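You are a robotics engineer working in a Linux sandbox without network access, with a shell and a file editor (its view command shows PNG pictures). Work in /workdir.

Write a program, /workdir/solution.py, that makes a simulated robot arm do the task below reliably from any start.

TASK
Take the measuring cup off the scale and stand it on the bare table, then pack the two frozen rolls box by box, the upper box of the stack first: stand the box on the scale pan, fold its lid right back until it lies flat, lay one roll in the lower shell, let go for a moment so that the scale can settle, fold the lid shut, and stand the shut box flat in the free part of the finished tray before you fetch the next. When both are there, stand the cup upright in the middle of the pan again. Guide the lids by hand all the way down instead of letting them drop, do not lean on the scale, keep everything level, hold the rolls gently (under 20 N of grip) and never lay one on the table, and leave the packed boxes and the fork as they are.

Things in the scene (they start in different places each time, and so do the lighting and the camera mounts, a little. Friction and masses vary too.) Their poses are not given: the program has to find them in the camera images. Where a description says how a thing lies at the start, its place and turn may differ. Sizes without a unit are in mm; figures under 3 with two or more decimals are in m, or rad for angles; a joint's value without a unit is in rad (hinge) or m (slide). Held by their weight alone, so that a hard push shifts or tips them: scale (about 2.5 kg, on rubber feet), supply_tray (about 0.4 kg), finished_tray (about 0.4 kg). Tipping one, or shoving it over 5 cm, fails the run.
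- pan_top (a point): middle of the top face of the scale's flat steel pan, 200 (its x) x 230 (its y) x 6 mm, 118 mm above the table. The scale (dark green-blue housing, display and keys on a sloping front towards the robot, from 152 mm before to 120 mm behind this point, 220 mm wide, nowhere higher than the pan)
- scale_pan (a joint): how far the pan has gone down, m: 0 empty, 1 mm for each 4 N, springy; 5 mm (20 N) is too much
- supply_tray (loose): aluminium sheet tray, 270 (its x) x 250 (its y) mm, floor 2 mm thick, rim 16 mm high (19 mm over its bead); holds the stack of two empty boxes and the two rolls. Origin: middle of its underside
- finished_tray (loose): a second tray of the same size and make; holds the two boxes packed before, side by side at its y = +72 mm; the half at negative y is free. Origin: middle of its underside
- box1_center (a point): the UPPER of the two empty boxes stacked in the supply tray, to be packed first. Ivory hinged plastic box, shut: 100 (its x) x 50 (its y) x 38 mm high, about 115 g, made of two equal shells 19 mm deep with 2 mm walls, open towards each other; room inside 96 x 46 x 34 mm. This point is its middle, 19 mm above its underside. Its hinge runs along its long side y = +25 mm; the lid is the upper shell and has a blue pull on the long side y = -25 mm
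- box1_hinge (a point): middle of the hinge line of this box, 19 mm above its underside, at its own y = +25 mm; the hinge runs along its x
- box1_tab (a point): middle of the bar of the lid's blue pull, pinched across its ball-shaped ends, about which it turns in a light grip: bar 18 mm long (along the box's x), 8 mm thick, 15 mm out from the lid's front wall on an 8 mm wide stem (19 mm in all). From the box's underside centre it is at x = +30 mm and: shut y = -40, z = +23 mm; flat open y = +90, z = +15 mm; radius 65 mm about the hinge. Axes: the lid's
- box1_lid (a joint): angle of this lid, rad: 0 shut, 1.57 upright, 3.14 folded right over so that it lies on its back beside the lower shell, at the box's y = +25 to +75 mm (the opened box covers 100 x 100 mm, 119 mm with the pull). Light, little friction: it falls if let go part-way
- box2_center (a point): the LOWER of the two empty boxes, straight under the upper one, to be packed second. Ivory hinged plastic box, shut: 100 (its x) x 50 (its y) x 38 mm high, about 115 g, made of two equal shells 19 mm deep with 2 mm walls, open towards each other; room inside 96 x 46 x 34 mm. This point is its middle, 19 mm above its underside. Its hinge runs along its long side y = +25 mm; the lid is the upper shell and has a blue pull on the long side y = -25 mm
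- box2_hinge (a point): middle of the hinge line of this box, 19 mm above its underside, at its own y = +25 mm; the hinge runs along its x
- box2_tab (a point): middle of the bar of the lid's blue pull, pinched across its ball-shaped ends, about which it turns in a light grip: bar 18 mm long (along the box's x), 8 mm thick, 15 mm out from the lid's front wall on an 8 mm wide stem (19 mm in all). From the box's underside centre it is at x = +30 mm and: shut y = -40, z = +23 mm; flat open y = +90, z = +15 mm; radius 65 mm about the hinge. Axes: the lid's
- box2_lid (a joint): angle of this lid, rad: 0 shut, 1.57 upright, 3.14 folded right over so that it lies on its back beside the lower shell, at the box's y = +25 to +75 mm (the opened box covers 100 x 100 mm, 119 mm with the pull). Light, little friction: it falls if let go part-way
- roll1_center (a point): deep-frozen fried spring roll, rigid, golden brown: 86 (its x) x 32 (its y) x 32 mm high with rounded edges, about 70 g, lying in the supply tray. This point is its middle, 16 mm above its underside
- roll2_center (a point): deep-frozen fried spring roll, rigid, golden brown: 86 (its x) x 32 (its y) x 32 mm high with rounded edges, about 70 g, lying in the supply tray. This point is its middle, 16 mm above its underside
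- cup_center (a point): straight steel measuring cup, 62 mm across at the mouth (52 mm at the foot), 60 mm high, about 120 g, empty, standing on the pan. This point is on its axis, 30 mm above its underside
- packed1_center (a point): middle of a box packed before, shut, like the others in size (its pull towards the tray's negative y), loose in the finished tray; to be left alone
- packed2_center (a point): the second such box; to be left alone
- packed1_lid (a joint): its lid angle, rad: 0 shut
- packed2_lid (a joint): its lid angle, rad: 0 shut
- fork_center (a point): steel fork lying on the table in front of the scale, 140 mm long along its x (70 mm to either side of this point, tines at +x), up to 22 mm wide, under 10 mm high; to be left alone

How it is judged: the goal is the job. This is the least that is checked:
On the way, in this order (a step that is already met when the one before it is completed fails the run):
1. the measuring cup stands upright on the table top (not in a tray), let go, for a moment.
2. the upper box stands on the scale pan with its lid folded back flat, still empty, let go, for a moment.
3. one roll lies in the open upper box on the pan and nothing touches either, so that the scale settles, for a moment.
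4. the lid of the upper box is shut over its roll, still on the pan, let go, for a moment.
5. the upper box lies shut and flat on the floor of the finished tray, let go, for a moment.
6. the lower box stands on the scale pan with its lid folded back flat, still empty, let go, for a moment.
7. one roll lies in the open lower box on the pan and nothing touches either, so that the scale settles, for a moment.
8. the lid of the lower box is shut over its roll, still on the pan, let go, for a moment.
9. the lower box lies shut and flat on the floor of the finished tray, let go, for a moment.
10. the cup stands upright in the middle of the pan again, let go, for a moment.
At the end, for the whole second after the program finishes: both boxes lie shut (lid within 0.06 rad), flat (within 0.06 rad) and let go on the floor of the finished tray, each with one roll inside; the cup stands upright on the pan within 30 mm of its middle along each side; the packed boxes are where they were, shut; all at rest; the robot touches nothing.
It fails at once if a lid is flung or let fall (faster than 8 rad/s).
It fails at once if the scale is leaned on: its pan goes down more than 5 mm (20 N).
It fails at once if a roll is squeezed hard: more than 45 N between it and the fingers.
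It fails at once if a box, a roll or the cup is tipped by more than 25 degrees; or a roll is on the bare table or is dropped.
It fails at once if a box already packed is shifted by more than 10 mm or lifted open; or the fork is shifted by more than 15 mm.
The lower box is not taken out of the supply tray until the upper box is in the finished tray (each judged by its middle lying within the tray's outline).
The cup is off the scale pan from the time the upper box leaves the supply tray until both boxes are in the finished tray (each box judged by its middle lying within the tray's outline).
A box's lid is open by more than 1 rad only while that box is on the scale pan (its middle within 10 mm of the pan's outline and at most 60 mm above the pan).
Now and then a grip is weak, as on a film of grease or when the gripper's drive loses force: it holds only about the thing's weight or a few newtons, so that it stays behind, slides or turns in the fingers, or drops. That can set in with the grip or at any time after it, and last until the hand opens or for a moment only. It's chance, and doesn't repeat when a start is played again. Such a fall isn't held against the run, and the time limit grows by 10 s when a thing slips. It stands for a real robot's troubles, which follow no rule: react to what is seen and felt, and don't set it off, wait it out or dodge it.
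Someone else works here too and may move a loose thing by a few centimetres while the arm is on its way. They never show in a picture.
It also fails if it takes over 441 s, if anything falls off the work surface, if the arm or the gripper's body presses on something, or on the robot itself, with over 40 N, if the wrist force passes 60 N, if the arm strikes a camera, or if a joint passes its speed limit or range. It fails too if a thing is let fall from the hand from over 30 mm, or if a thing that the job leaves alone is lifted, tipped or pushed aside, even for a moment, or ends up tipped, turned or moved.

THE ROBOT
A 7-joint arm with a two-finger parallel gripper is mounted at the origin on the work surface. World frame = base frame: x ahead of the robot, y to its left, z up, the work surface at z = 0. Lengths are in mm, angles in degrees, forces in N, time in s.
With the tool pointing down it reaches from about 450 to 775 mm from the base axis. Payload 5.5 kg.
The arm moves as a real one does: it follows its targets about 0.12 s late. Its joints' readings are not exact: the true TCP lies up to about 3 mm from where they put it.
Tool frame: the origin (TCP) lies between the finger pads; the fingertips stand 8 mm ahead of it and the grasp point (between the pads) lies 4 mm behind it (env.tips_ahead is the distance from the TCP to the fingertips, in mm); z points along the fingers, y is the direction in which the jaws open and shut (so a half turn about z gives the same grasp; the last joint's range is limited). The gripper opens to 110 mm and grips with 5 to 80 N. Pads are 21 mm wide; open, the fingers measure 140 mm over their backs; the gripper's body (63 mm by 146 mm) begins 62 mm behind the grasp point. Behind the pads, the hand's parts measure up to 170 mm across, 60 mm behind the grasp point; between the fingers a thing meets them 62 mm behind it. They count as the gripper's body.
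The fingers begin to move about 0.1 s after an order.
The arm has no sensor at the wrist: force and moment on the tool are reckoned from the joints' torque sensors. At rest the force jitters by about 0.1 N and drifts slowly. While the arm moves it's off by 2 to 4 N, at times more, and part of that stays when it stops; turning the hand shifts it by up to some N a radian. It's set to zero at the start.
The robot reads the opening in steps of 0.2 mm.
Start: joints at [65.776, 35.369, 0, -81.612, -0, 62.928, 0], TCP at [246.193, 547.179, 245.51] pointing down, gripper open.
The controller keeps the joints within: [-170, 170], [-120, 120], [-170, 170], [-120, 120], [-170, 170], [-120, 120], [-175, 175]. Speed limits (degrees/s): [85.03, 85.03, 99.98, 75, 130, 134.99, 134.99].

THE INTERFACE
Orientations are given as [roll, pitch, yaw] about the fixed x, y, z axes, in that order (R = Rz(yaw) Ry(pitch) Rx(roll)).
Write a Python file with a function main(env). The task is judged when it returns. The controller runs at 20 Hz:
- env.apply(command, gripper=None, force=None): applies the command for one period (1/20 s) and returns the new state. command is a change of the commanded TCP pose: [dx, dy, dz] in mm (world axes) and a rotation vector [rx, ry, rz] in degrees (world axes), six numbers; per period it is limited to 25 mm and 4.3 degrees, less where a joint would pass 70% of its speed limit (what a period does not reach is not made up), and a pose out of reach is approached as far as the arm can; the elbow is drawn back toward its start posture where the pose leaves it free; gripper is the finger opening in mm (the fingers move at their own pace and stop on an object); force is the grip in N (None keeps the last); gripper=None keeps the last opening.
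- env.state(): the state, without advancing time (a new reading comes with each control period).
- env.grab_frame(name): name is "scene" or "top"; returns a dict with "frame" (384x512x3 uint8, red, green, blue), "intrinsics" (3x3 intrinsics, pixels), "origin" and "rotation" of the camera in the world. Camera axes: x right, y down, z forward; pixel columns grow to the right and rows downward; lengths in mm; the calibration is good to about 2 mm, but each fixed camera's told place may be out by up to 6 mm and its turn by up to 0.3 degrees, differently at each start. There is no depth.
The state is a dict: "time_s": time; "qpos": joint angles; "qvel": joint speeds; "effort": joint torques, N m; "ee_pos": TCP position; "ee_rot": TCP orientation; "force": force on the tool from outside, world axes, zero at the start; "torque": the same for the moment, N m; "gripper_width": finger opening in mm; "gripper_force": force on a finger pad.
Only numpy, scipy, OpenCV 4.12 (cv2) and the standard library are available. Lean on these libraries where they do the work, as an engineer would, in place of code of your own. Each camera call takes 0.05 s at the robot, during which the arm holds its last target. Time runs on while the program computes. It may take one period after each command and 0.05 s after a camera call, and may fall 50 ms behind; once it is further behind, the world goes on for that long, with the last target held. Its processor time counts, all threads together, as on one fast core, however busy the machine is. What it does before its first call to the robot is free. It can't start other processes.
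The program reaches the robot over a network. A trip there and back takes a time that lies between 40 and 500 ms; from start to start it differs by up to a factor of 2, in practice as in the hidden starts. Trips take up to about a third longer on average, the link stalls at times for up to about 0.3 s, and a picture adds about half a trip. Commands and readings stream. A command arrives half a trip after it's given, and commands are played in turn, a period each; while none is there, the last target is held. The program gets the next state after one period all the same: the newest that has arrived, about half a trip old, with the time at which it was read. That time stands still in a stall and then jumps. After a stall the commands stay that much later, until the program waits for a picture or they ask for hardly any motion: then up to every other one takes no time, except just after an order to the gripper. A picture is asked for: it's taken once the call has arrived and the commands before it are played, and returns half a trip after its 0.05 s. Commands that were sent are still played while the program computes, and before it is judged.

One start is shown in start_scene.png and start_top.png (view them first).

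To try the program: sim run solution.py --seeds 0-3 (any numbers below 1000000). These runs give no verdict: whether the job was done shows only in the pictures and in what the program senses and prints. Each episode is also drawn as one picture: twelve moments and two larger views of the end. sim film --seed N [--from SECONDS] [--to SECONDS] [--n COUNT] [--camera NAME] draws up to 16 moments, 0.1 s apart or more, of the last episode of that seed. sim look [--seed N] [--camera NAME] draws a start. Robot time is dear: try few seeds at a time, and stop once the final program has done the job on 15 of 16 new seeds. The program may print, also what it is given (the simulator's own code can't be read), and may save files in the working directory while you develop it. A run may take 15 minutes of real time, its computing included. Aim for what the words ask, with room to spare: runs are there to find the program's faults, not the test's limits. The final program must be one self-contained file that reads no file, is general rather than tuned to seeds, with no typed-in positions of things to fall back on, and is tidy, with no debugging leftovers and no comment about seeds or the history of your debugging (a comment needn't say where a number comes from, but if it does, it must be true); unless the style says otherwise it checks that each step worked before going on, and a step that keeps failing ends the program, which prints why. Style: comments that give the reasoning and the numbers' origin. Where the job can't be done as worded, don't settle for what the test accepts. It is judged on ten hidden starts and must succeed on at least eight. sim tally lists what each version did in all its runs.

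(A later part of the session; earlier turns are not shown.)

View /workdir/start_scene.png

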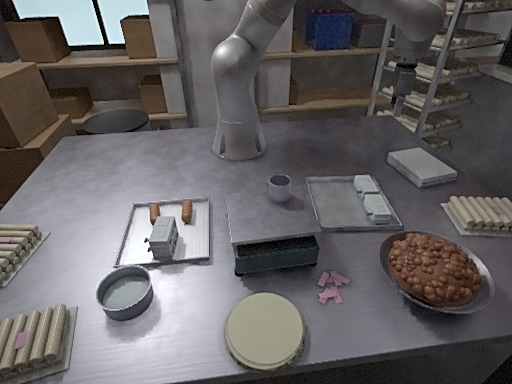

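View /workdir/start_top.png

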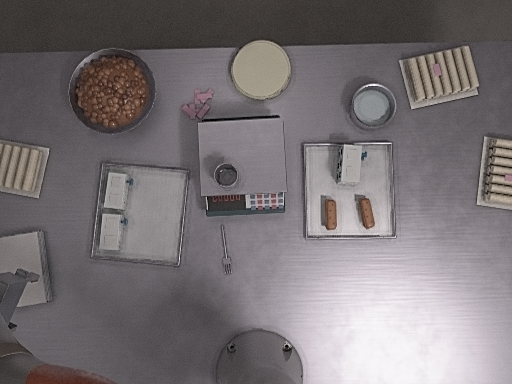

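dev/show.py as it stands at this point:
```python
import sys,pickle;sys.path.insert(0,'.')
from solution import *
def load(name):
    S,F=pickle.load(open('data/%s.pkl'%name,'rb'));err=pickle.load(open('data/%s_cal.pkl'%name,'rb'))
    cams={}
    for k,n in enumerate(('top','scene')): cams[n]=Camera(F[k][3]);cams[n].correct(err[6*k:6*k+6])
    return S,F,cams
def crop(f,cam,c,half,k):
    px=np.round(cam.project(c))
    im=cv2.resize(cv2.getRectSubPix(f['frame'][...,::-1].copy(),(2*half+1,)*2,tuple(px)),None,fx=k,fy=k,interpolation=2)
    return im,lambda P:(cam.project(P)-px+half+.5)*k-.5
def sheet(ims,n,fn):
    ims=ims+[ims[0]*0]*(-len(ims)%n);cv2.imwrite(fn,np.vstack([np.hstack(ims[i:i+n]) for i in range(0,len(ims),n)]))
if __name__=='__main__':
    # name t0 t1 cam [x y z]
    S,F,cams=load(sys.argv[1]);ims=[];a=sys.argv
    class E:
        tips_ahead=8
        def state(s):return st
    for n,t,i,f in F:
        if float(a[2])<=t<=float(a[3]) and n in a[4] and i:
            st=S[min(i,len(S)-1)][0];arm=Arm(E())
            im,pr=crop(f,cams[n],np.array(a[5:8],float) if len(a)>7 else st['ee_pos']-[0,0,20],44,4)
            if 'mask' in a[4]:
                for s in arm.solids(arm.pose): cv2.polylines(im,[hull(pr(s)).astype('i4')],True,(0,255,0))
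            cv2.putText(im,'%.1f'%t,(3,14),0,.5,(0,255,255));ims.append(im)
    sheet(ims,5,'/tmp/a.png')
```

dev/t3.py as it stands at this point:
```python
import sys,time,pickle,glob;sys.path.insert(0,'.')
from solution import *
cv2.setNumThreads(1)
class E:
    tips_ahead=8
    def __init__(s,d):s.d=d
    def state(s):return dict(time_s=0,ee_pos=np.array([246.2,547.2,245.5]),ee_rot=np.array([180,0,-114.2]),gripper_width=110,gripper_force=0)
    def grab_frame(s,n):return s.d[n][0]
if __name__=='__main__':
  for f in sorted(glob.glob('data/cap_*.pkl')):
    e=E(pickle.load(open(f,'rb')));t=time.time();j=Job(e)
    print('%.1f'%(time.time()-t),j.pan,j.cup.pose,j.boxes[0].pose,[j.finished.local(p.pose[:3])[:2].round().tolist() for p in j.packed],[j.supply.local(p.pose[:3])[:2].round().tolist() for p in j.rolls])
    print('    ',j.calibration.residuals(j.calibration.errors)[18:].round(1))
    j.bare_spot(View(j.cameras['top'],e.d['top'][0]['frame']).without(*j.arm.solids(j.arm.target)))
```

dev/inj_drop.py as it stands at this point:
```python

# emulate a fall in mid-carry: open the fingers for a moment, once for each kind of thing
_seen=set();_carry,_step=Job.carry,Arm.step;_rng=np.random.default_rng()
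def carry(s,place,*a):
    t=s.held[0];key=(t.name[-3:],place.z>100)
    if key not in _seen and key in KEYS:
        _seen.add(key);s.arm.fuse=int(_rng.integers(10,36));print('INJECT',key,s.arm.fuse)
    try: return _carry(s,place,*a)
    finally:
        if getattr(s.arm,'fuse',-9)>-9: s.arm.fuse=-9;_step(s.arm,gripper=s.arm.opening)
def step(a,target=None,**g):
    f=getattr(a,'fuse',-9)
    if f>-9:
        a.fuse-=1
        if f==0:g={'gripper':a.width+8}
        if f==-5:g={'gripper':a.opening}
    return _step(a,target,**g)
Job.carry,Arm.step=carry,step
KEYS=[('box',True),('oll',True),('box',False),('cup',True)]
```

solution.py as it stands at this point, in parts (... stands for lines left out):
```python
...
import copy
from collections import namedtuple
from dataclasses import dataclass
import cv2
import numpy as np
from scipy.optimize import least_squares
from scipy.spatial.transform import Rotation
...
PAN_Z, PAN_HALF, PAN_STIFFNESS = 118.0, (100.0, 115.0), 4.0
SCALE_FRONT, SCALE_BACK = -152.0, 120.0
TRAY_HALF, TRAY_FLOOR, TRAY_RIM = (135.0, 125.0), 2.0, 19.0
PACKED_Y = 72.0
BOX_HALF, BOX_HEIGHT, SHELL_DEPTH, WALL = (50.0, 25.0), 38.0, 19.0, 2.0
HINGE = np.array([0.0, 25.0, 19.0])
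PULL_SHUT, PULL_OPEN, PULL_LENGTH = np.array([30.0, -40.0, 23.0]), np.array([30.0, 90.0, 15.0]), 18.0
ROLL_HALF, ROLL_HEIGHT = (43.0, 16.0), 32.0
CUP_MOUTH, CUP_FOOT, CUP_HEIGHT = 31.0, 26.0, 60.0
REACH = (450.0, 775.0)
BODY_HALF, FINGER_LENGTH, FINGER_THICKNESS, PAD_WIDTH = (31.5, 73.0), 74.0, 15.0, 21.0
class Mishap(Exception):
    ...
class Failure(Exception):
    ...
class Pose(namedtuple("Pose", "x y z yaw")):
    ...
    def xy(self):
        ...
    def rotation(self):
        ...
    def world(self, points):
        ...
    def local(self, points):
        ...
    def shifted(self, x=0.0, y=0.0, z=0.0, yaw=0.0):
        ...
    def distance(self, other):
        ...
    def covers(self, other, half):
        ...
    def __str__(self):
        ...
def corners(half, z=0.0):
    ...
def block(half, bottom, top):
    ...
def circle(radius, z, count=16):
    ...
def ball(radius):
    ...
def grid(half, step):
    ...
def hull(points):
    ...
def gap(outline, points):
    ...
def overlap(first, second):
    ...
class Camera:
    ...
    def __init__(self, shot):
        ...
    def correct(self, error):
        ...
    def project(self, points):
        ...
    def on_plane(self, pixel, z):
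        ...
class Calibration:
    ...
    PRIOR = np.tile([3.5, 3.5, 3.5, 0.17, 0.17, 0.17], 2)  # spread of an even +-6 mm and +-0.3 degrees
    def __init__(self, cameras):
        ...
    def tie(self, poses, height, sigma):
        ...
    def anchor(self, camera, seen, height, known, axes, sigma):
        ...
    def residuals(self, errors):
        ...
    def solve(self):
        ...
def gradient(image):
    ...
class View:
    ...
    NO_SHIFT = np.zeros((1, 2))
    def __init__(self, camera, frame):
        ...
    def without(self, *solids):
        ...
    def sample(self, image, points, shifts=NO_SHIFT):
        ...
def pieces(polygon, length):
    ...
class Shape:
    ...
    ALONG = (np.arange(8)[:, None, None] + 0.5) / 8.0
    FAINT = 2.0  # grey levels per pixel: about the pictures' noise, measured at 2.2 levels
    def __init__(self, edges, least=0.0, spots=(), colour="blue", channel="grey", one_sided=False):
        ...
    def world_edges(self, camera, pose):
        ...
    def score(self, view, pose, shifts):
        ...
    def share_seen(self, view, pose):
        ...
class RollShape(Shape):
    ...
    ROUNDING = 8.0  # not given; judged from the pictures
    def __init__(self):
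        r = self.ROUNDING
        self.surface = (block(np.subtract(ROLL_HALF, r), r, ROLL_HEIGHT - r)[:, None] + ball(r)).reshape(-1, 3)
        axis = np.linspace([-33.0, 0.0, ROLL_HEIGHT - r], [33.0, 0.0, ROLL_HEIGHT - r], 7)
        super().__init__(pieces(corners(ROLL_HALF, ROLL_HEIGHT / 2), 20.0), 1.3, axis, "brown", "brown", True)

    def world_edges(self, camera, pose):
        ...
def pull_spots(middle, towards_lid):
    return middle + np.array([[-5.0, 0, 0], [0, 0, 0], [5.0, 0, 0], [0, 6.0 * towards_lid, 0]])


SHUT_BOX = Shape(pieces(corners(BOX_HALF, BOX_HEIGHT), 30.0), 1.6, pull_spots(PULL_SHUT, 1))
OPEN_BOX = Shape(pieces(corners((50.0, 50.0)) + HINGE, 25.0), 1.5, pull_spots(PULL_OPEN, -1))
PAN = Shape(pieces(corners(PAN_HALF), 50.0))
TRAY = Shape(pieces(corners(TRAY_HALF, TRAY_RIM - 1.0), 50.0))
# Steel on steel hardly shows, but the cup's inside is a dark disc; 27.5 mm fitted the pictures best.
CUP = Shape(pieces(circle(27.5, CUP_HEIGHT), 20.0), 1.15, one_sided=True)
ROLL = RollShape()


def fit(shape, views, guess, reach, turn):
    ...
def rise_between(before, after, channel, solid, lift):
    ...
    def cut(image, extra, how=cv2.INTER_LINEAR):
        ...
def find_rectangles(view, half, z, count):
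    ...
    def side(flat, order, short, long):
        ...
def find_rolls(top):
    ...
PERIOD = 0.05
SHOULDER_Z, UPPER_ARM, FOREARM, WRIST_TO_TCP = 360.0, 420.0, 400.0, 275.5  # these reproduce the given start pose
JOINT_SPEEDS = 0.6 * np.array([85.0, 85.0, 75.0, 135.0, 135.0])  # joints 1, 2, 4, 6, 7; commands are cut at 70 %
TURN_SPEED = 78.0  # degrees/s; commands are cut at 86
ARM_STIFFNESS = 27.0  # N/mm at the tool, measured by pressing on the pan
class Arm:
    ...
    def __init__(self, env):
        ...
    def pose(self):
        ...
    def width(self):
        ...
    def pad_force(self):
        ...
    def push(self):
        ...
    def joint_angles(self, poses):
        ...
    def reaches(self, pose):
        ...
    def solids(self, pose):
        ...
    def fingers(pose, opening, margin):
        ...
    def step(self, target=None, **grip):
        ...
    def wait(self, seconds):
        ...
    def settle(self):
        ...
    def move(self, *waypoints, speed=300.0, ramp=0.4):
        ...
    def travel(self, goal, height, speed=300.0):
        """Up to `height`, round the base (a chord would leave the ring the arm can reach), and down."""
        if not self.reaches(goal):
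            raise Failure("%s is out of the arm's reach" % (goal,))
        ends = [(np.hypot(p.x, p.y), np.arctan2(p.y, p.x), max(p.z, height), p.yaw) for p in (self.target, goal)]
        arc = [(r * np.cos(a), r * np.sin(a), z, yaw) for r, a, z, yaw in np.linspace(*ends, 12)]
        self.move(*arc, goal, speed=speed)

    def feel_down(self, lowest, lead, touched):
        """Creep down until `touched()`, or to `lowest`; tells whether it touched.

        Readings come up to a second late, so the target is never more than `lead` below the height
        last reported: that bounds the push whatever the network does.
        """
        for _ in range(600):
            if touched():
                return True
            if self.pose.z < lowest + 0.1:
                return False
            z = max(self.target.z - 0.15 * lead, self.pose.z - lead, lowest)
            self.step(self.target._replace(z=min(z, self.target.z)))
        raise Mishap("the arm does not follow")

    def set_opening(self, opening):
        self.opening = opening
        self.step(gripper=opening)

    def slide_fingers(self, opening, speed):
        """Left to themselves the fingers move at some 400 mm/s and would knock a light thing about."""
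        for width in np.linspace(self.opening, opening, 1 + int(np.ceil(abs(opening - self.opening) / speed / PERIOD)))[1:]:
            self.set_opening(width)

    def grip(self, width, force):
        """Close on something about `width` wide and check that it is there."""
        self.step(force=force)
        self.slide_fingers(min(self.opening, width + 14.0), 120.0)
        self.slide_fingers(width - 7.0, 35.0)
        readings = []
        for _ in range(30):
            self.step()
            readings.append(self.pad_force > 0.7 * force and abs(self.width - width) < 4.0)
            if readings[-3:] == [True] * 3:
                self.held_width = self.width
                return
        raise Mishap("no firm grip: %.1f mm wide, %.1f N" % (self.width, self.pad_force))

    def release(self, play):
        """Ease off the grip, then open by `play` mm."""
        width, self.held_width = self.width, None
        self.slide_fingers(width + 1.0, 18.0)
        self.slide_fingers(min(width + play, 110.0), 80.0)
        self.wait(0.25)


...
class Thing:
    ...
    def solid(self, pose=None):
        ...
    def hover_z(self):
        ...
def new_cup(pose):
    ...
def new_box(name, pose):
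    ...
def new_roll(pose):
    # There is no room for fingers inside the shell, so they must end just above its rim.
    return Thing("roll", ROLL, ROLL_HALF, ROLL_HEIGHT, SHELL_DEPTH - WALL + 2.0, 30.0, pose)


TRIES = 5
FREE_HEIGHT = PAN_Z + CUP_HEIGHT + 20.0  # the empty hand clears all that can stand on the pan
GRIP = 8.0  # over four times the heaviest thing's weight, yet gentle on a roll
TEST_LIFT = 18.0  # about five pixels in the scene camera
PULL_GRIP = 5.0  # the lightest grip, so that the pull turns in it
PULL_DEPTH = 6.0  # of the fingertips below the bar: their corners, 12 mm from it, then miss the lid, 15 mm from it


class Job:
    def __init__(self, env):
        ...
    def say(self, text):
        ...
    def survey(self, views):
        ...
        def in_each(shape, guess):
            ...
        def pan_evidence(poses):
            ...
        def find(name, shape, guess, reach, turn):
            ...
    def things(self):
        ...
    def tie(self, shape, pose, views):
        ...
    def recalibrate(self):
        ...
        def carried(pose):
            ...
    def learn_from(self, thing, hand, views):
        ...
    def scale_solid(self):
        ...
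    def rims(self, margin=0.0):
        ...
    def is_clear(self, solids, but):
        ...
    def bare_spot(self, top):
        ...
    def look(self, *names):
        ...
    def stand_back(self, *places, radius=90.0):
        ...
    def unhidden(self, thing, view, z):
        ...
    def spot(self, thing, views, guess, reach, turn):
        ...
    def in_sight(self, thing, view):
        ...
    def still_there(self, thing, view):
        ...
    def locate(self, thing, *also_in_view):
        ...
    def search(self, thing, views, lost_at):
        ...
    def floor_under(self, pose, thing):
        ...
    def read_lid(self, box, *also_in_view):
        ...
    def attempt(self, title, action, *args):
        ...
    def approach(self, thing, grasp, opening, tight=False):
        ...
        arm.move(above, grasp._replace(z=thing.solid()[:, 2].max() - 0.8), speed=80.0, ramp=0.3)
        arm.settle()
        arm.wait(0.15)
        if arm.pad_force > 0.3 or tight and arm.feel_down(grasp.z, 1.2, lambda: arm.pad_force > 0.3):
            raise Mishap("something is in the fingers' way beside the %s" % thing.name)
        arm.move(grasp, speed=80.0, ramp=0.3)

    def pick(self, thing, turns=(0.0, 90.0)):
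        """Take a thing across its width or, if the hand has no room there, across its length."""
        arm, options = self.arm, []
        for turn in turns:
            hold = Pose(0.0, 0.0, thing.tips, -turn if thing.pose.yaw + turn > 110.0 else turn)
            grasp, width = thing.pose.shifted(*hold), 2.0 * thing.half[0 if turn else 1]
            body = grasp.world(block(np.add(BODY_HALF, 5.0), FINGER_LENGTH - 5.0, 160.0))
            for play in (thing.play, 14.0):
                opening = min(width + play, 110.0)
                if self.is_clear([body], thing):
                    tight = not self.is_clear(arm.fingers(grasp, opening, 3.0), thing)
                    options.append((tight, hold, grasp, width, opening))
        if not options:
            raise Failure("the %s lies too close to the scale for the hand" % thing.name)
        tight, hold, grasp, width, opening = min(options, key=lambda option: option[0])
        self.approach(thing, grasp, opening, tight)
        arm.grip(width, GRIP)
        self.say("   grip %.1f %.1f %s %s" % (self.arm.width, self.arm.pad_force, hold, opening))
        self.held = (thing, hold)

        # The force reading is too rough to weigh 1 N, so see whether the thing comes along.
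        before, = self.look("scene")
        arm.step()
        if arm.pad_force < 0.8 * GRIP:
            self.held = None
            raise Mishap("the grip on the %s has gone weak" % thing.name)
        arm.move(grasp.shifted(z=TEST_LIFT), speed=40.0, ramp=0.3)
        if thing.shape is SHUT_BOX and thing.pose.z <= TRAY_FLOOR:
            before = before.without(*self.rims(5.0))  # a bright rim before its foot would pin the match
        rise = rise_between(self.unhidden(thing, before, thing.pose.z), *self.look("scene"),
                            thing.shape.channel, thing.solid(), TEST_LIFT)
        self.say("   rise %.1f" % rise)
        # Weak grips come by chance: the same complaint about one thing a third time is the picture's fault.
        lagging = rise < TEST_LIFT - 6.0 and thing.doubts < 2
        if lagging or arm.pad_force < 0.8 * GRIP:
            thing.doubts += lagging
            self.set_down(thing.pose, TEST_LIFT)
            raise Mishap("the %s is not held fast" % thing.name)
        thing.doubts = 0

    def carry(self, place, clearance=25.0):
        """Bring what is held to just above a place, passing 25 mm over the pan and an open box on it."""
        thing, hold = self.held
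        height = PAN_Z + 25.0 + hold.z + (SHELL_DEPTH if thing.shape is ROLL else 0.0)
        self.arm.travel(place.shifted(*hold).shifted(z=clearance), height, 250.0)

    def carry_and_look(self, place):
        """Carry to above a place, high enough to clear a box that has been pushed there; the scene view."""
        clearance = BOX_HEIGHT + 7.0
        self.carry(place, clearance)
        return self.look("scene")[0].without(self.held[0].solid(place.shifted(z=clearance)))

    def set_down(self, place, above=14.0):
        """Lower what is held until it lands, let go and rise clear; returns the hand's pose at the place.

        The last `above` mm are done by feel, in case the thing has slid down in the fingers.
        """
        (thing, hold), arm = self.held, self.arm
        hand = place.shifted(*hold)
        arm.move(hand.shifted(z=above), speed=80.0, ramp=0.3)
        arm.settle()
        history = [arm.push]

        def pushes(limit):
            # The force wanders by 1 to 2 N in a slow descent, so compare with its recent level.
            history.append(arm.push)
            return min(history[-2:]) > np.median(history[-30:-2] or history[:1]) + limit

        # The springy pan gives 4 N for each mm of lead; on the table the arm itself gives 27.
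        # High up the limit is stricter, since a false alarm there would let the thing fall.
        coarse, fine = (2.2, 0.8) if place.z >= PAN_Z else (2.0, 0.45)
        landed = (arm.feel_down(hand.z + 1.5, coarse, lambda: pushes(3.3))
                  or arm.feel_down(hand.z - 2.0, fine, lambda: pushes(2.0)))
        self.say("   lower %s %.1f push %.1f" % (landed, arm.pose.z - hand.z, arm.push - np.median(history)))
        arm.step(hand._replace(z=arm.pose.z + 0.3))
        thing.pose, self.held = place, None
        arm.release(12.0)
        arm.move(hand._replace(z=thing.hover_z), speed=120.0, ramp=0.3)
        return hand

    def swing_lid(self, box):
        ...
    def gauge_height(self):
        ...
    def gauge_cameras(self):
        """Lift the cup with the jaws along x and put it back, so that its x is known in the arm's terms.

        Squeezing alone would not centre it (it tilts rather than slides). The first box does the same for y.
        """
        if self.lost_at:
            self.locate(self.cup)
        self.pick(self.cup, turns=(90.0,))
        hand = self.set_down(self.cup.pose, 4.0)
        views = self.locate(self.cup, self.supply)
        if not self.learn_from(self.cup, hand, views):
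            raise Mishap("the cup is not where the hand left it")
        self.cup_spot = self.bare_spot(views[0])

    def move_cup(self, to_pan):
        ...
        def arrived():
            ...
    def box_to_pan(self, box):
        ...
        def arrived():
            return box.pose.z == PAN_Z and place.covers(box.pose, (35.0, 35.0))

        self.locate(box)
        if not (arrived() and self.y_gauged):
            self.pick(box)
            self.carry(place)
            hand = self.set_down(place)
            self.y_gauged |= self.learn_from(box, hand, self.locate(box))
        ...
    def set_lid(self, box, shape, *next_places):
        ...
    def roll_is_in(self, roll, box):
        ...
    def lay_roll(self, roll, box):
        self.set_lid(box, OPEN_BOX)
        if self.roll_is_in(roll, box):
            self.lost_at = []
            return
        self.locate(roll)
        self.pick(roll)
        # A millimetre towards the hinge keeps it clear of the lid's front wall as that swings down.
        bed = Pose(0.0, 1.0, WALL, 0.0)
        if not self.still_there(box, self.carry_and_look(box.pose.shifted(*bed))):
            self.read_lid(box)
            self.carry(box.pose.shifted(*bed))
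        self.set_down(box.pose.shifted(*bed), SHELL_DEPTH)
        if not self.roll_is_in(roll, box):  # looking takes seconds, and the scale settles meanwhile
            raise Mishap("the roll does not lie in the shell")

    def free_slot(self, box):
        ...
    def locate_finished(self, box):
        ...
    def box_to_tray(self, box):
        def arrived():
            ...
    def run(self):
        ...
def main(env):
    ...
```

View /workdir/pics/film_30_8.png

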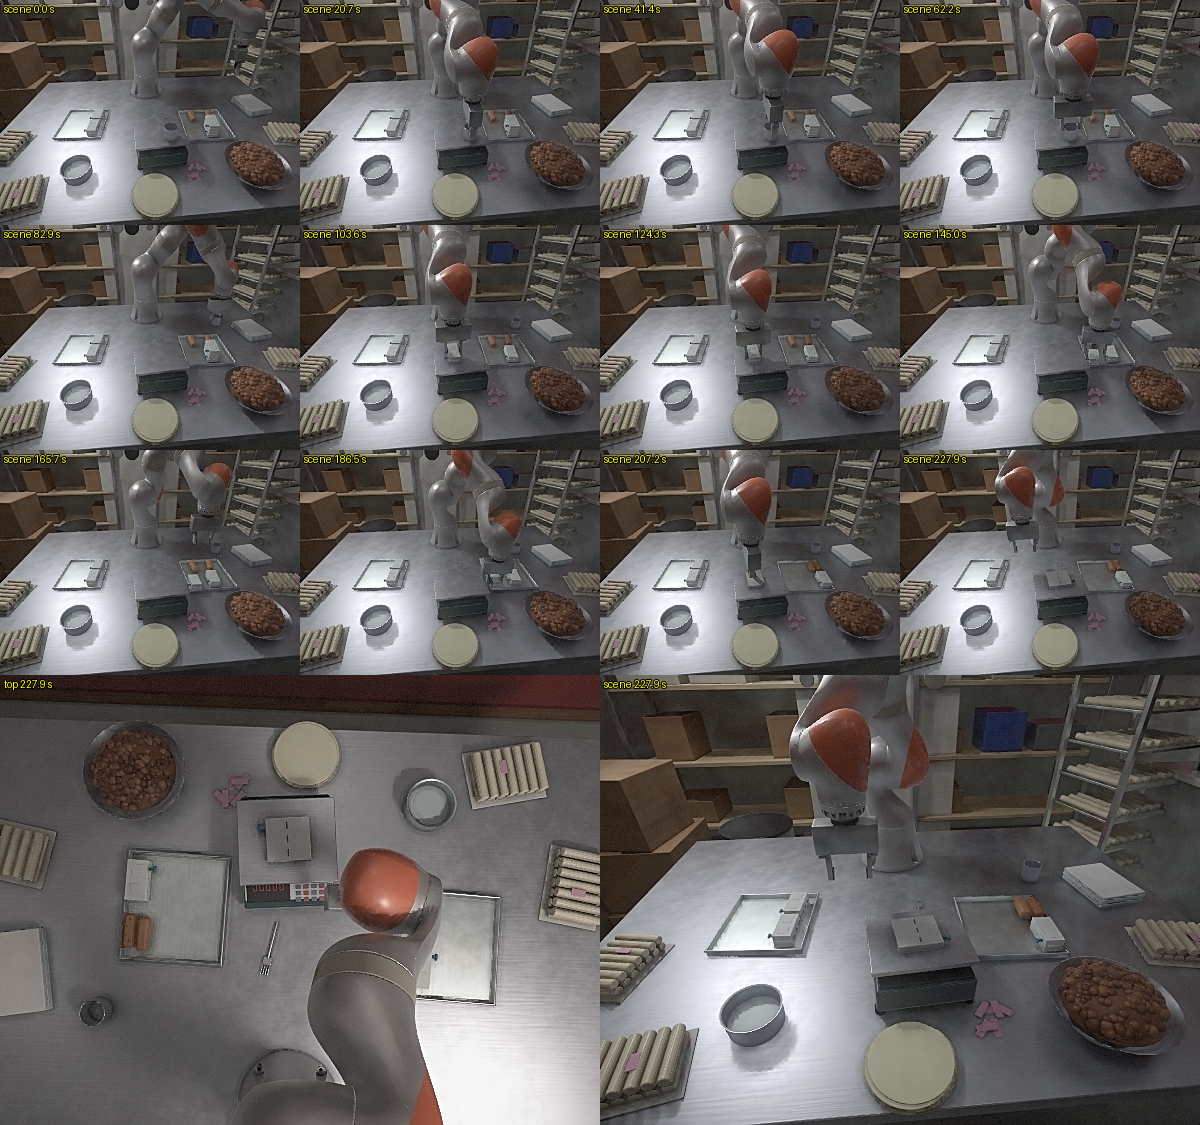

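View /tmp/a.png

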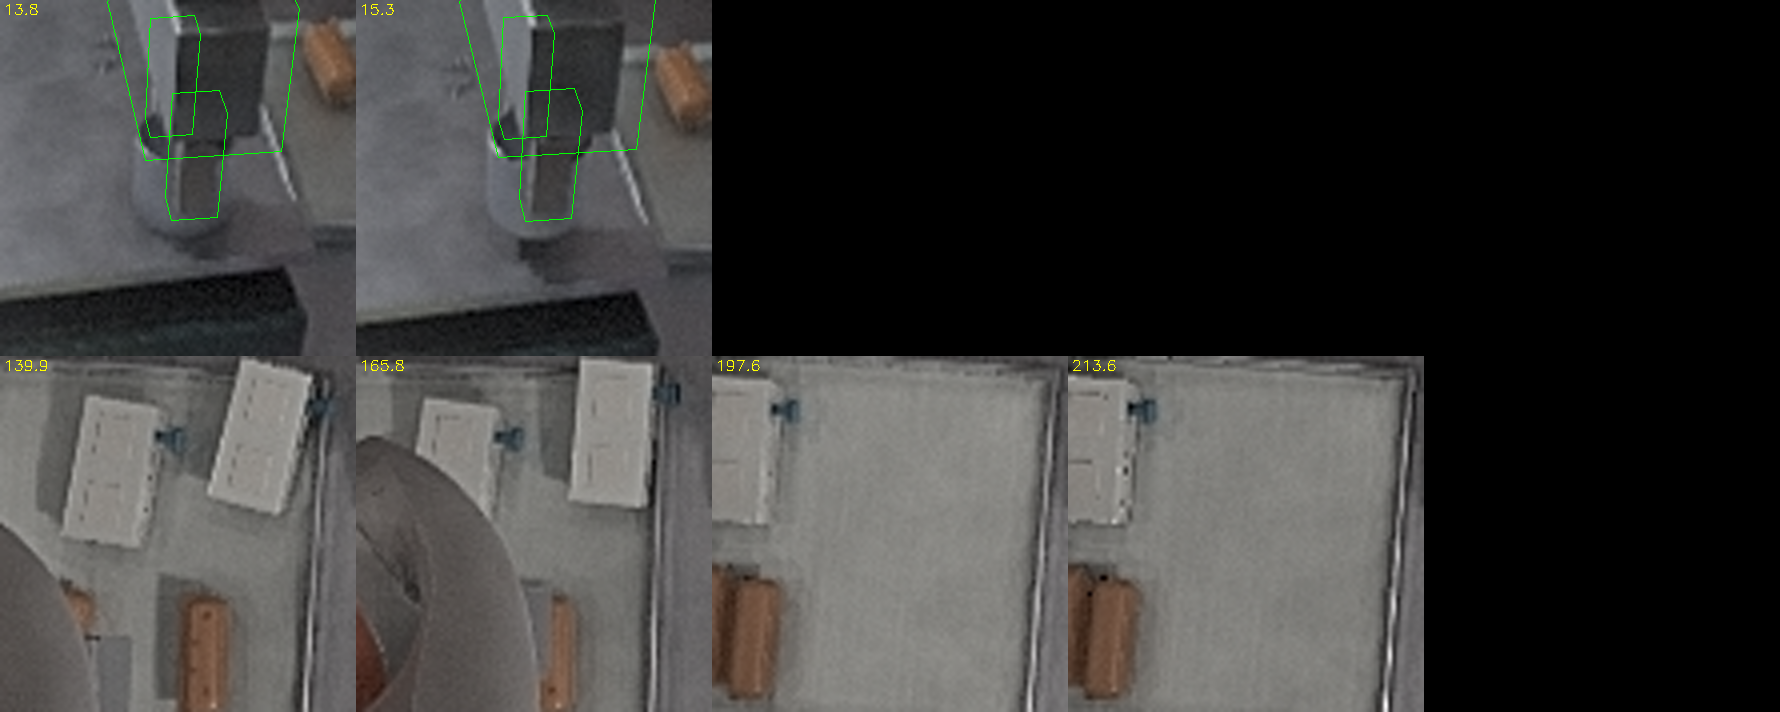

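```bash
cd /workdir; cat > dev/t9.py <<'E'
import sys,glob;sys.path.insert(0,'dev')
from show import *
from t3 import E
J=[]
for f in sorted(glob.glob('data/cap_*.pkl')):
    e=E(pickle.load(open(f,'rb')));j=Job(e);J.append((j,View(j.cameras['top'],e.d['top'][0]['frame'])))
def rect(d,z):return pieces(corners(np.add(TRAY_HALF,d),z),50)
for name,ed in {'0':rect(0,18),'+2':rect(2,18),'+4':rect(4,18),'-2':rect(-2,18),'pair':np.r_[rect(3,18),rect(-3,18)],'pair2':np.r_[rect(4,17),rect(-1,17)],'tri':np.r_[rect(3,18),rect(-3,18),rect(-3,2)]}.items():
    R=[]
    for j,v in J:
        p=fit(Shape(ed),[v],j.finished,20,2)[0];R.append(p.local(np.mean([q.pose[:3] for q in j.packed],0))[:2]-[0,72])
    R=np.array(R);print(name,np.abs(R).mean(0).round(1),np.abs(R).max(0).round(1))
E
python3 dev/t9.py
```

```text
0 [3.6 5.5] [ 9.  19.4]
+2 [4.4 3.3] [13.5 13.7]
+4 [3.9 4.8] [12.4 13.1]
-2 [3.  6.4] [ 6.7 17.5]
pair [3.8 4.6] [ 7.4 19.4]
pair2 [2.7 4.1] [ 8.5 20.2]
tri [3.9 4.4] [ 7.2 13.6]
```

```bash
cd /workdir; python3 - <<'E'
exec(open('dev/ed.py').read())
rep('TRAY = Shape(pieces(corners(TRAY_HALF, TRAY_RIM - 1.0), 50.0))','TRAY = Shape(pieces(corners(np.add(TRAY_HALF, 2.0), TRAY_RIM - 1.0), 50.0))  # the outside of the bead')
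rep('20.0), 1.3, axis','20.0), 1.9, axis')
between('    def feel_down(','    def set_opening','''    def feel_down(self, lowest, lead, touched):
        """Creep down to `lowest`, unless `touched()` or something blocks the way; tells whether it was stopped.

        Readings come up to a second late, so the target is never more than `lead` below the height
        last reported: that bounds the push whatever the network does.
        """
        heights = []
        while not touched():
            if self.pose.z < lowest + 0.1:
                return False
            heights.append(self.pose.z)
            if len(heights) > 60 and heights[-60] - heights[-1] < 0.1:  # three seconds without headway
                break
            z = max(self.target.z - 0.15 * lead, self.pose.z - lead, lowest)
            self.step(self.target._replace(z=min(z, self.target.z)))
        return True

''')
between('    def grip(self','    def release','''    def grip(self, width, force):
        """Close on something `width` wide and check that it is there, and alone between the pads."""
        self.step(force=force)
        self.slide_fingers(min(self.opening, width + 14.0), 120.0)
        self.slide_fingers(width - 7.0, 35.0)  # short of shut: if it is lost, the fingers do not snap to
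        readings = []
        for _ in range(30):
            self.step()
            # The things themselves read within 1.7 mm of their sizes; a tray's rim caught as well adds 4.
            readings.append(self.pad_force > 0.8 * force and abs(self.width - width) < 2.5)
            if readings[-3:] == [True] * 3:
                self.held_width = self.width
                return
        raise Mishap("no proper grip: %.1f mm wide, %.1f N" % (self.width, self.pad_force))

''')
between('    def pick(self','        # The force reading is too rough','''    def take(self, thing, tips, turns):
        """Grip a thing, fingertips `tips` above its underside, with the first turn of the hand that has room.

        A turn of 0 takes it across its width, 90 across its length.
        """
        arm, options = self.arm, []
        for turn in turns:
            hold = Pose(0.0, 0.0, tips, turn if thing.pose.yaw < 20.0 else -turn)  # within joint 7's range
            grasp, width = thing.pose.shifted(*hold), 2.0 * thing.half[0 if turn else 1]
            if self.is_clear([grasp.world(block(np.add(BODY_HALF, 5.0), FINGER_LENGTH - 5.0, 160.0))], thing):
                for opening in np.minimum([width + thing.play, width + 14.0], 110.0):
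                    tight = not self.is_clear([np.concatenate(arm.fingers(grasp, opening, 2.0))], thing)
                    options.append((tight, hold, grasp, width, opening))
        if not options:
            raise Failure("the %s lies too close to the scale for the hand" % thing.name)
        tight, hold, grasp, width, opening = min(options, key=lambda option: option[0])
        self.approach(thing, grasp, opening, tight)
        arm.grip(width, GRIP)
        self.say("   grip %.1f %.1f %s %s" % (self.arm.width, self.arm.pad_force, hold, opening))
        self.held = (thing, hold)

    def slide_off_rim(self, box):
        """A box that lies against a tray's rim leaves a finger no room: take it above the rim and draw it clear."""
        room = np.concatenate(self.arm.fingers(box.pose.shifted(z=box.tips), 2.0 * box.half[1] + 14.0, 2.0))
        if box.pose.z > TRAY_FLOOR or not any(overlap(room, rim) for rim in self.rims(4.0)):
            return
        tray = min(self.supply, self.finished, key=box.pose.distance)
        way = (tray.xy - box.pose.xy) * (1.0 if tray.covers(box.pose, TRAY_HALF) else -1.0)
        dx, dy = 35.0 * way / np.linalg.norm(way)
        self.take(box, TRAY_RIM + 3.0 - box.pose.z, (0.0,))
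        here, self.held = self.arm.target, None
        self.arm.move(here._replace(x=here.x + dx, y=here.y + dy), speed=30.0)
        self.arm.release(12.0)
        self.locate(box)

    def pick(self, thing):
        """Take a thing and make sure that it comes along."""
        arm = self.arm
        if thing.shape is SHUT_BOX:
            self.slide_off_rim(thing)
        self.take(thing, thing.tips, (0.0, 90.0))

''')
rep('arm.move(grasp.shifted(z=TEST_LIFT)','arm.move(arm.target.shifted(z=TEST_LIFT)')
rep('self.set_down(thing.pose, TEST_LIFT)','self.set_down(thing.pose)')
rep('self.set_down(box.pose.shifted(*bed), SHELL_DEPTH)','self.set_down(box.pose.shifted(*bed))')
between('    def set_down(self','        # The springy pan','''    def set_down(self, place):
        """Lower what is held until it lands, let go and rise clear; returns the hand's pose at the place.

        The last 25 mm are done by feel, in case the thing has slid down in the fingers.
        """
        (thing, hold), arm = self.held, self.arm
        hand = place.shifted(*hold)
        arm.settle()
        free = arm.push
        if arm.target.z > hand.z + CLEARANCE + 1.0:
            arm.move(hand.shifted(z=CLEARANCE), speed=60.0, ramp=0.3)
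            arm.settle()
        history = [arm.push]

        def pushes(limit):
            # The force wanders by 1 to 2 N in a slow descent, so compare with its recent level.
            # Against the level at rest, which it leaves by up to 4 N, only a hard push is certain.
            history.append(arm.push)
            return min(history[-2:]) > min(np.median(history[-30:-2] or history[:1]) + limit, free + 7.0)

''')
rep('def carry(self, place, clearance=25.0):','def carry(self, place, clearance=CLEARANCE):')
rep('passing 25 mm over the pan and an open box on it.','passing over the pan and an open box on it.')
rep('PAN_Z + 25.0 + hold.z','PAN_Z + CLEARANCE + hold.z')
rep('The last 25 mm are done','The last stretch is done')
rep('''GRIP = 8.0  # over four times the heaviest thing's weight, yet gentle on a roll
''','''CLEARANCE = 25.0  # under a carried thing
GRIP = 7.0  # holds some 14 N (measured): ample for 2 N of load, and it gives before the scale is overloaded
''')
between('        """Lift the cup with the jaws','        views = self.locate(self.cup, self.supply)','''        """Grip the cup with the jaws along x and let go again, so that its x is known in the arm's terms.

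        A little lift in between frees it from the pan's friction. The first box does the same for y.
        """
        if self.lost_at:
            self.locate(self.cup)
        self.take(self.cup, self.cup.tips, (90.0,))
        self.arm.move(self.arm.target.shifted(z=2.5), speed=20.0, ramp=0.2)
        hand = self.set_down(self.cup.pose)
''')
rep('self.y_gauged |= self.learn_from(box, hand, self.locate(box))','self.y_gauged |= self.learn_from(box, hand, self.locate(box)) and hand.yaw == place.yaw')
save()
s=open('dev/inj_drop.py').read().replace("f==-5:","f==-7:").replace("if f>-9:","if f>-9:").replace("int(_rng.integers(10,36))","int(_rng.integers(6,34))").replace("KEYS=[('box',True),('oll',True),('box',False),('cup',True)]","KEYS=[('box',True),('oll',True),('cup',True)]").replace("a.width+8","a.width+20")
open('dev/inj_drop.py','w').write(s)
E
cat solution.py dev/log.py dev/tail.py dev/inj_drop.py > dev/d.py
sim run dev/d.py --seeds 8-10 > /tmp/o4.txt;  grep -v '   lid \|there?\|anchor\|locate packed\|roll in box' /tmp/o4.txt | cut -c1-130
```

```text
seed 8: ran (313.15 s, 7.67 s of it while the program computed)
  peaks (forces smoothed over 0.04 s; joint_speed as a share of its limit): {'wrist_N': 9.23, 'joint_speed': 0.6}
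  printed:
      7.7 s     z error 1.35
      8.4 s  height gauged
     13.5 s     grip 62.0 7.0 (0.0, 0.0, 38.0; 90.0 deg) 106.0
     16.0 s     lower True -0.3 push 2.5
     19.3 s     locate cup (677.8, 65.5, 118.0; 0.0 deg) 1.64 was (677.8, 65.2, 118.0; 0.0 deg)
     19.3 s  cameras gauged
     19.3 s     locate cup (677.8, 65.8, 118.0; 0.0 deg) 1.65 was (677.8, 65.8, 118.0; 0.0 deg)
     25.2 s     grip 61.7 7.0 (0.0, 0.0, 38.0; 0.0 deg) 106.0
     27.0 s     rise 17.0
     39.8 s     lower True -0.6 push 2.7
     42.6 s     locate cup (196.9, 436.6, 0.0; 0.0 deg) 1.51 was (195.2, 438.5, 0.0; 0.0 deg)
     42.6 s  cup on the table
     42.6 s     locate upper box (522.5, 325.5, 40.0; -5.5 deg) 2.55 was (523.0, 325.5, 40.0; -6.9 deg)
     49.6 s     grip 50.1 7.0 (0.0, 0.0, 5.0; 0.0 deg) 84.0
     51.4 s     rise 18.0
    INJECT ('box', np.True_) 7
     53.1 s  (upper box on the pan) it slipped out of the fingers at (563.4, 254.4, 147.9; -3.3 deg)
     55.7 s     locate upper box (524.7, 314.7, 40.0; -4.1 deg) 2.68 was (522.5, 325.5, 40.0; -5.5 deg)
     63.6 s     grip 50.6 6.9 (0.0, 0.0, 5.0; 0.0 deg) 84.0
     65.5 s     rise 16.7
     73.9 s     lower True 1.5 push 3.0
     76.8 s     locate upper box (629.0, -3.4, 118.0; 5.7 deg) 2.30 was (629.6, -2.8, 118.0; 3.7 deg)
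     76.8 s  upper box on the pan
     83.8 s     grip 16.9 5.0
     92.5 s  lid open
     92.5 s     locate roll (392.8, 258.2, 2.0; 1.1 deg) 2.61 was (392.5, 258.2, 2.0; 0.4 deg)
    100.2 s     grip 31.9 7.0 (0.0, 0.0, 19.0; 0.0 deg) 62.0
    102.0 s     rise 17.2
    INJECT ('oll', np.True_) 13
    104.0 s  (roll in the box) it slipped out of the fingers at (471.9, 204.3, 181.9; 1.8 deg)
    108.8 s     locate roll (422.8, 223.2, 2.0; -0.7 deg) 2.71 was (392.8, 258.2, 2.0; 1.1 deg)
    115.2 s     grip 31.9 7.0 (0.0, 0.0, 19.0; 0.0 deg) 62.0
    117.1 s     rise 15.5
    128.3 s     lower True -0.2 push 1.7
    131.1 s  roll in the box
    138.3 s     grip 16.9 5.0
    147.2 s  lid shut
    147.2 s     locate upper box (629.3, -1.3, 118.0; 3.4 deg) 3.30 was (629.0, -1.3, 118.0; 3.4 deg)
    153.7 s     grip 50.3 6.9 (0.0, 0.0, 5.0; 0.0 deg) 84.0
    155.5 s     rise 16.5
    166.2 s     lower True 1.7 push 8.9
    169.3 s     locate upper box (449.0, -438.4, 2.0; -1.9 deg) 2.79 was (449.3, -439.8, 2.0; -3.1 deg)
    169.3 s  upper box in the finished tray
    169.3 s     locate lower box (521.7, 322.5, 2.0; -6.1 deg) 2.38 was (523.1, 326.1, 2.0; -6.9 deg)
    177.9 s     grip 50.1 7.0 (0.0, 0.0, 5.0; 0.0 deg) 84.0
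    179.8 s     rise 17.5
    189.3 s     lower True 0.2 push 1.6
    192.3 s     locate lower box (629.2, -2.2, 118.0; 4.5 deg) 2.36 was (629.7, -2.2, 118.0; 3.7 deg)
    192.3 s  lower box on the pan
    199.2 s     grip 16.9 5.0
    207.9 s  lid open
    207.9 s     locate roll (396.2, 360.8, 2.0; -12.4 deg) 2.55 was (396.2, 361.1, 2.0; -12.4 deg)
    215.7 s     grip 31.9 7.0 (0.0, 0.0, 19.0; 0.0 deg) 62.0
    217.6 s     rise 18.6
    229.5 s     lower True -0.5 push 2.3
    232.3 s  roll in the box
    239.6 s     grip 16.9 5.0
    248.5 s  lid shut
    248.5 s     locate lower box (625.5, -2.4, 118.0; 5.2 deg) 3.21 was (624.6, -2.4, 118.0; 5.2 deg)
    248.5 s     locate upper box (449.2, -438.3, 2.0; -1.9 deg) 2.76 was (449.2, -438.6, 2.0; -1.9 deg)
    255.2 s     grip 50.6 6.9 (0.0, 0.0, 5.0; 0.0 deg) 84.0
    257.3 s     rise 19.8
    270.3 s     lower True -0.2 push 3.8
    273.4 s     locate lower box (327.7, -432.6, 2.0; -5.1 deg) 2.23 was (325.5, -433.1, 2.0; -3.1 deg)
    273.4 s  lower box in the finished tray
    273.4 s     locate cup (196.7, 436.6, 0.0; 0.0 deg) 1.61 was (197.0, 437.2, 0.0; 0.0 deg)
    282.5 s     grip 61.7 7.0 (0.0, 0.0, 38.0; 0.0 deg) 106.0
    284.3 s     rise 15.4
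    INJECT ('cup', np.True_) 28
    287.1 s  (cup on the pan) it slipped out of the fingers at (463.2, 303.9, 181.0; 1.9 deg)
    289.5 s     locate cup (384.8, 363.7, 2.0; 0.0 deg) 1.82 was (196.7, 436.6, 0.0; 0.0 deg)
    296.0 s     grip 60.7 7.0 (0.0, 0.0, 38.0; 0.0 deg) 106.0
    297.8 s     rise 17.0
    307.9 s     lower True 0.2 push 2.0
    310.6 s     locate cup (627.4, 22.7, 118.0; 3.7 deg) 1.82 was (628.3, 22.7, 118.0; 3.7 deg)
    310.6 s  cup on the pan
    log r17550160
seed 9: ran (114.37 s, 2.46 s of it while the program computed)
  peaks (forces smoothed over 0.04 s; joint_speed as a share of its limit): {'wrist_N': 10.23, 'joint_speed': 0.6}
  printed:
      7.1 s     z error 1.50
      7.8 s  height gauged
     12.7 s     grip 62.4 7.0 (0.0, 0.0, 38.0; 90.0 deg) 106.0
     15.2 s     lower True -0.2 push 2.8
     18.5 s     locate cup (530.6, 94.4, 118.0; 0.0 deg) 2.56 was (530.3, 94.2, 118.0; 0.0 deg)
     18.5 s  cameras gauged
     18.5 s     locate cup (530.4, 94.1, 118.0; 0.0 deg) 2.57 was (530.4, 94.1, 118.0; 0.0 deg)
     24.2 s     grip 61.0 7.0 (0.0, 0.0, 38.0; 0.0 deg) 106.0
     25.9 s     rise 17.2
     37.2 s     lower True -0.3 push 4.8
     40.1 s     locate cup (220.1, 428.8, 0.0; 0.0 deg) 3.07 was (217.9, 427.7, 0.0; 0.0 deg)
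     40.1 s  cup on the table
     40.1 s     locate upper box (571.2, 377.5, 40.0; -0.2 deg) 3.39 was (562.1, 376.7, 40.0; 0.3 deg)
     46.9 s     grip 50.1 7.0 (0.0, 0.0, 5.0; 0.0 deg) 84.0
     48.7 s     rise 19.2
    INJECT ('box', np.True_) 18
     50.9 s  (upper box on the pan) it slipped out of the fingers at (581.5, 165.5, 148.0; 2.0 deg)
     53.3 s     locate upper box (565.1, 368.1, 40.0; 2.6 deg) 2.30 was (571.2, 377.5, 40.0; -0.2 deg)
     60.5 s     locate upper box (565.4, 368.1, 40.0; 2.3 deg) 2.31 was (565.1, 368.1, 40.0; 2.6 deg)
     67.0 s  (upper box on the pan) no proper grip: 43.1 mm wide, 0.0 N
     70.3 s     locate upper box (565.4, 367.8, 40.0; 2.9 deg) 2.30 was (565.4, 368.1, 40.0; 2.3 deg)
     75.2 s     locate upper box (565.4, 368.1, 40.0; 2.3 deg) 2.29 was (565.4, 367.8, 40.0; 2.9 deg)
     81.6 s  (upper box on the pan) no proper grip: 43.1 mm wide, 0.0 N
     84.9 s     locate upper box (565.4, 368.1, 40.0; 2.3 deg) 2.30 was (565.4, 368.1, 40.0; 2.3 deg)
     89.8 s     locate upper box (565.1, 367.8, 40.0; 2.9 deg) 2.29 was (565.4, 368.1, 40.0; 2.3 deg)
     96.3 s  (upper box on the pan) no proper grip: 43.1 mm wide, 0.0 N
     99.6 s     locate upper box (565.4, 368.1, 40.0; 2.3 deg) 2.29 was (565.1, 367.8, 40.0; 2.9 deg)
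    104.4 s     locate upper box (565.7, 368.1, 40.0; 2.6 deg) 2.30 was (565.4, 368.1, 40.0; 2.3 deg)
    110.9 s  (upper box on the pan) no proper grip: 43.1 mm wide, 0.0 N
    Stopped: 'upper box on the pan' failed 5 times
    log r81349719
seed 10: ran (94.42 s, 2.48 s of it while the program computed)
  peaks (forces smoothed over 0.04 s; joint_speed as a share of its limit): {'wrist_N': 8.28, 'joint_speed': 0.56}
  printed:
      6.6 s     z error 1.39
      7.2 s  height gauged
     11.9 s     grip 62.4 7.0 (0.0, 0.0, 38.0; 90.0 deg) 106.0
     14.4 s     lower True -0.3 push 2.6
     17.9 s     locate cup (618.5, 50.8, 118.0; 0.0 deg) 1.82 was (618.5, 50.5, 118.0; 0.0 deg)
     17.9 s  cameras gauged
     17.9 s     locate cup (618.5, 50.5, 118.0; 0.0 deg) 1.86 was (618.5, 50.5, 118.0; 0.0 deg)
     23.2 s     grip 61.2 7.0 (0.0, 0.0, 38.0; 0.0 deg) 106.0
     24.9 s     rise 20.1
     36.7 s     lower True -0.2 push 4.7
     39.5 s     locate cup (281.7, -478.9, 0.0; 0.0 deg) 1.60 was (280.0, -485.0, 0.0; 0.0 deg)
     39.5 s  cup on the table
     39.5 s     locate upper box (544.6, -213.4, 40.0; -4.4 deg) 2.71 was (544.6, -213.4, 40.0; -4.4 deg)
     46.3 s     grip 50.1 7.0 (0.0, 0.0, 5.0; 0.0 deg) 84.0
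     48.0 s     rise 18.0
    INJECT ('box', np.True_) 17
     50.2 s  (upper box on the pan) it slipped out of the fingers at (605.0, -16.5, 148.0; -4.8 deg)
     52.6 s     locate upper box (585.2, -200.6, 40.0; -3.9 deg) 1.90 was (544.6, -213.4, 40.0; -4.4 deg)
     61.6 s  (upper box on the pan) no proper grip: 43.1 mm wide, 0.0 N
     64.6 s     locate upper box (585.5, -200.6, 40.0; -3.9 deg) 1.79 was (585.2, -200.6, 40.0; -3.9 deg)
     71.4 s  (upper box on the pan) no proper grip: 43.1 mm wide, 0.0 N
     74.4 s     locate upper box (584.6, -200.3, 40.0; -3.0 deg) 1.77 was (585.5, -200.6, 40.0; -3.9 deg)
     81.2 s  (upper box on the pan) no proper grip: 43.1 mm wide, 0.0 N
     84.2 s     locate upper box (585.2, -200.6, 40.0; -3.9 deg) 1.76 was (584.6, -200.3, 40.0; -3.0 deg)
     91.0 s  (upper box on the pan) no proper grip: 43.1 mm wide, 0.0 N
    Stopped: 'upper box on the pan' failed 5 times
    log r67579626
seed 8 drawn, picture: /workdir/pics/film_33_8.png
seed 9 drawn, picture: /workdir/pics/film_33_9.png
seed 10 drawn, picture: /workdir/pics/film_33_10.png
3 run
```

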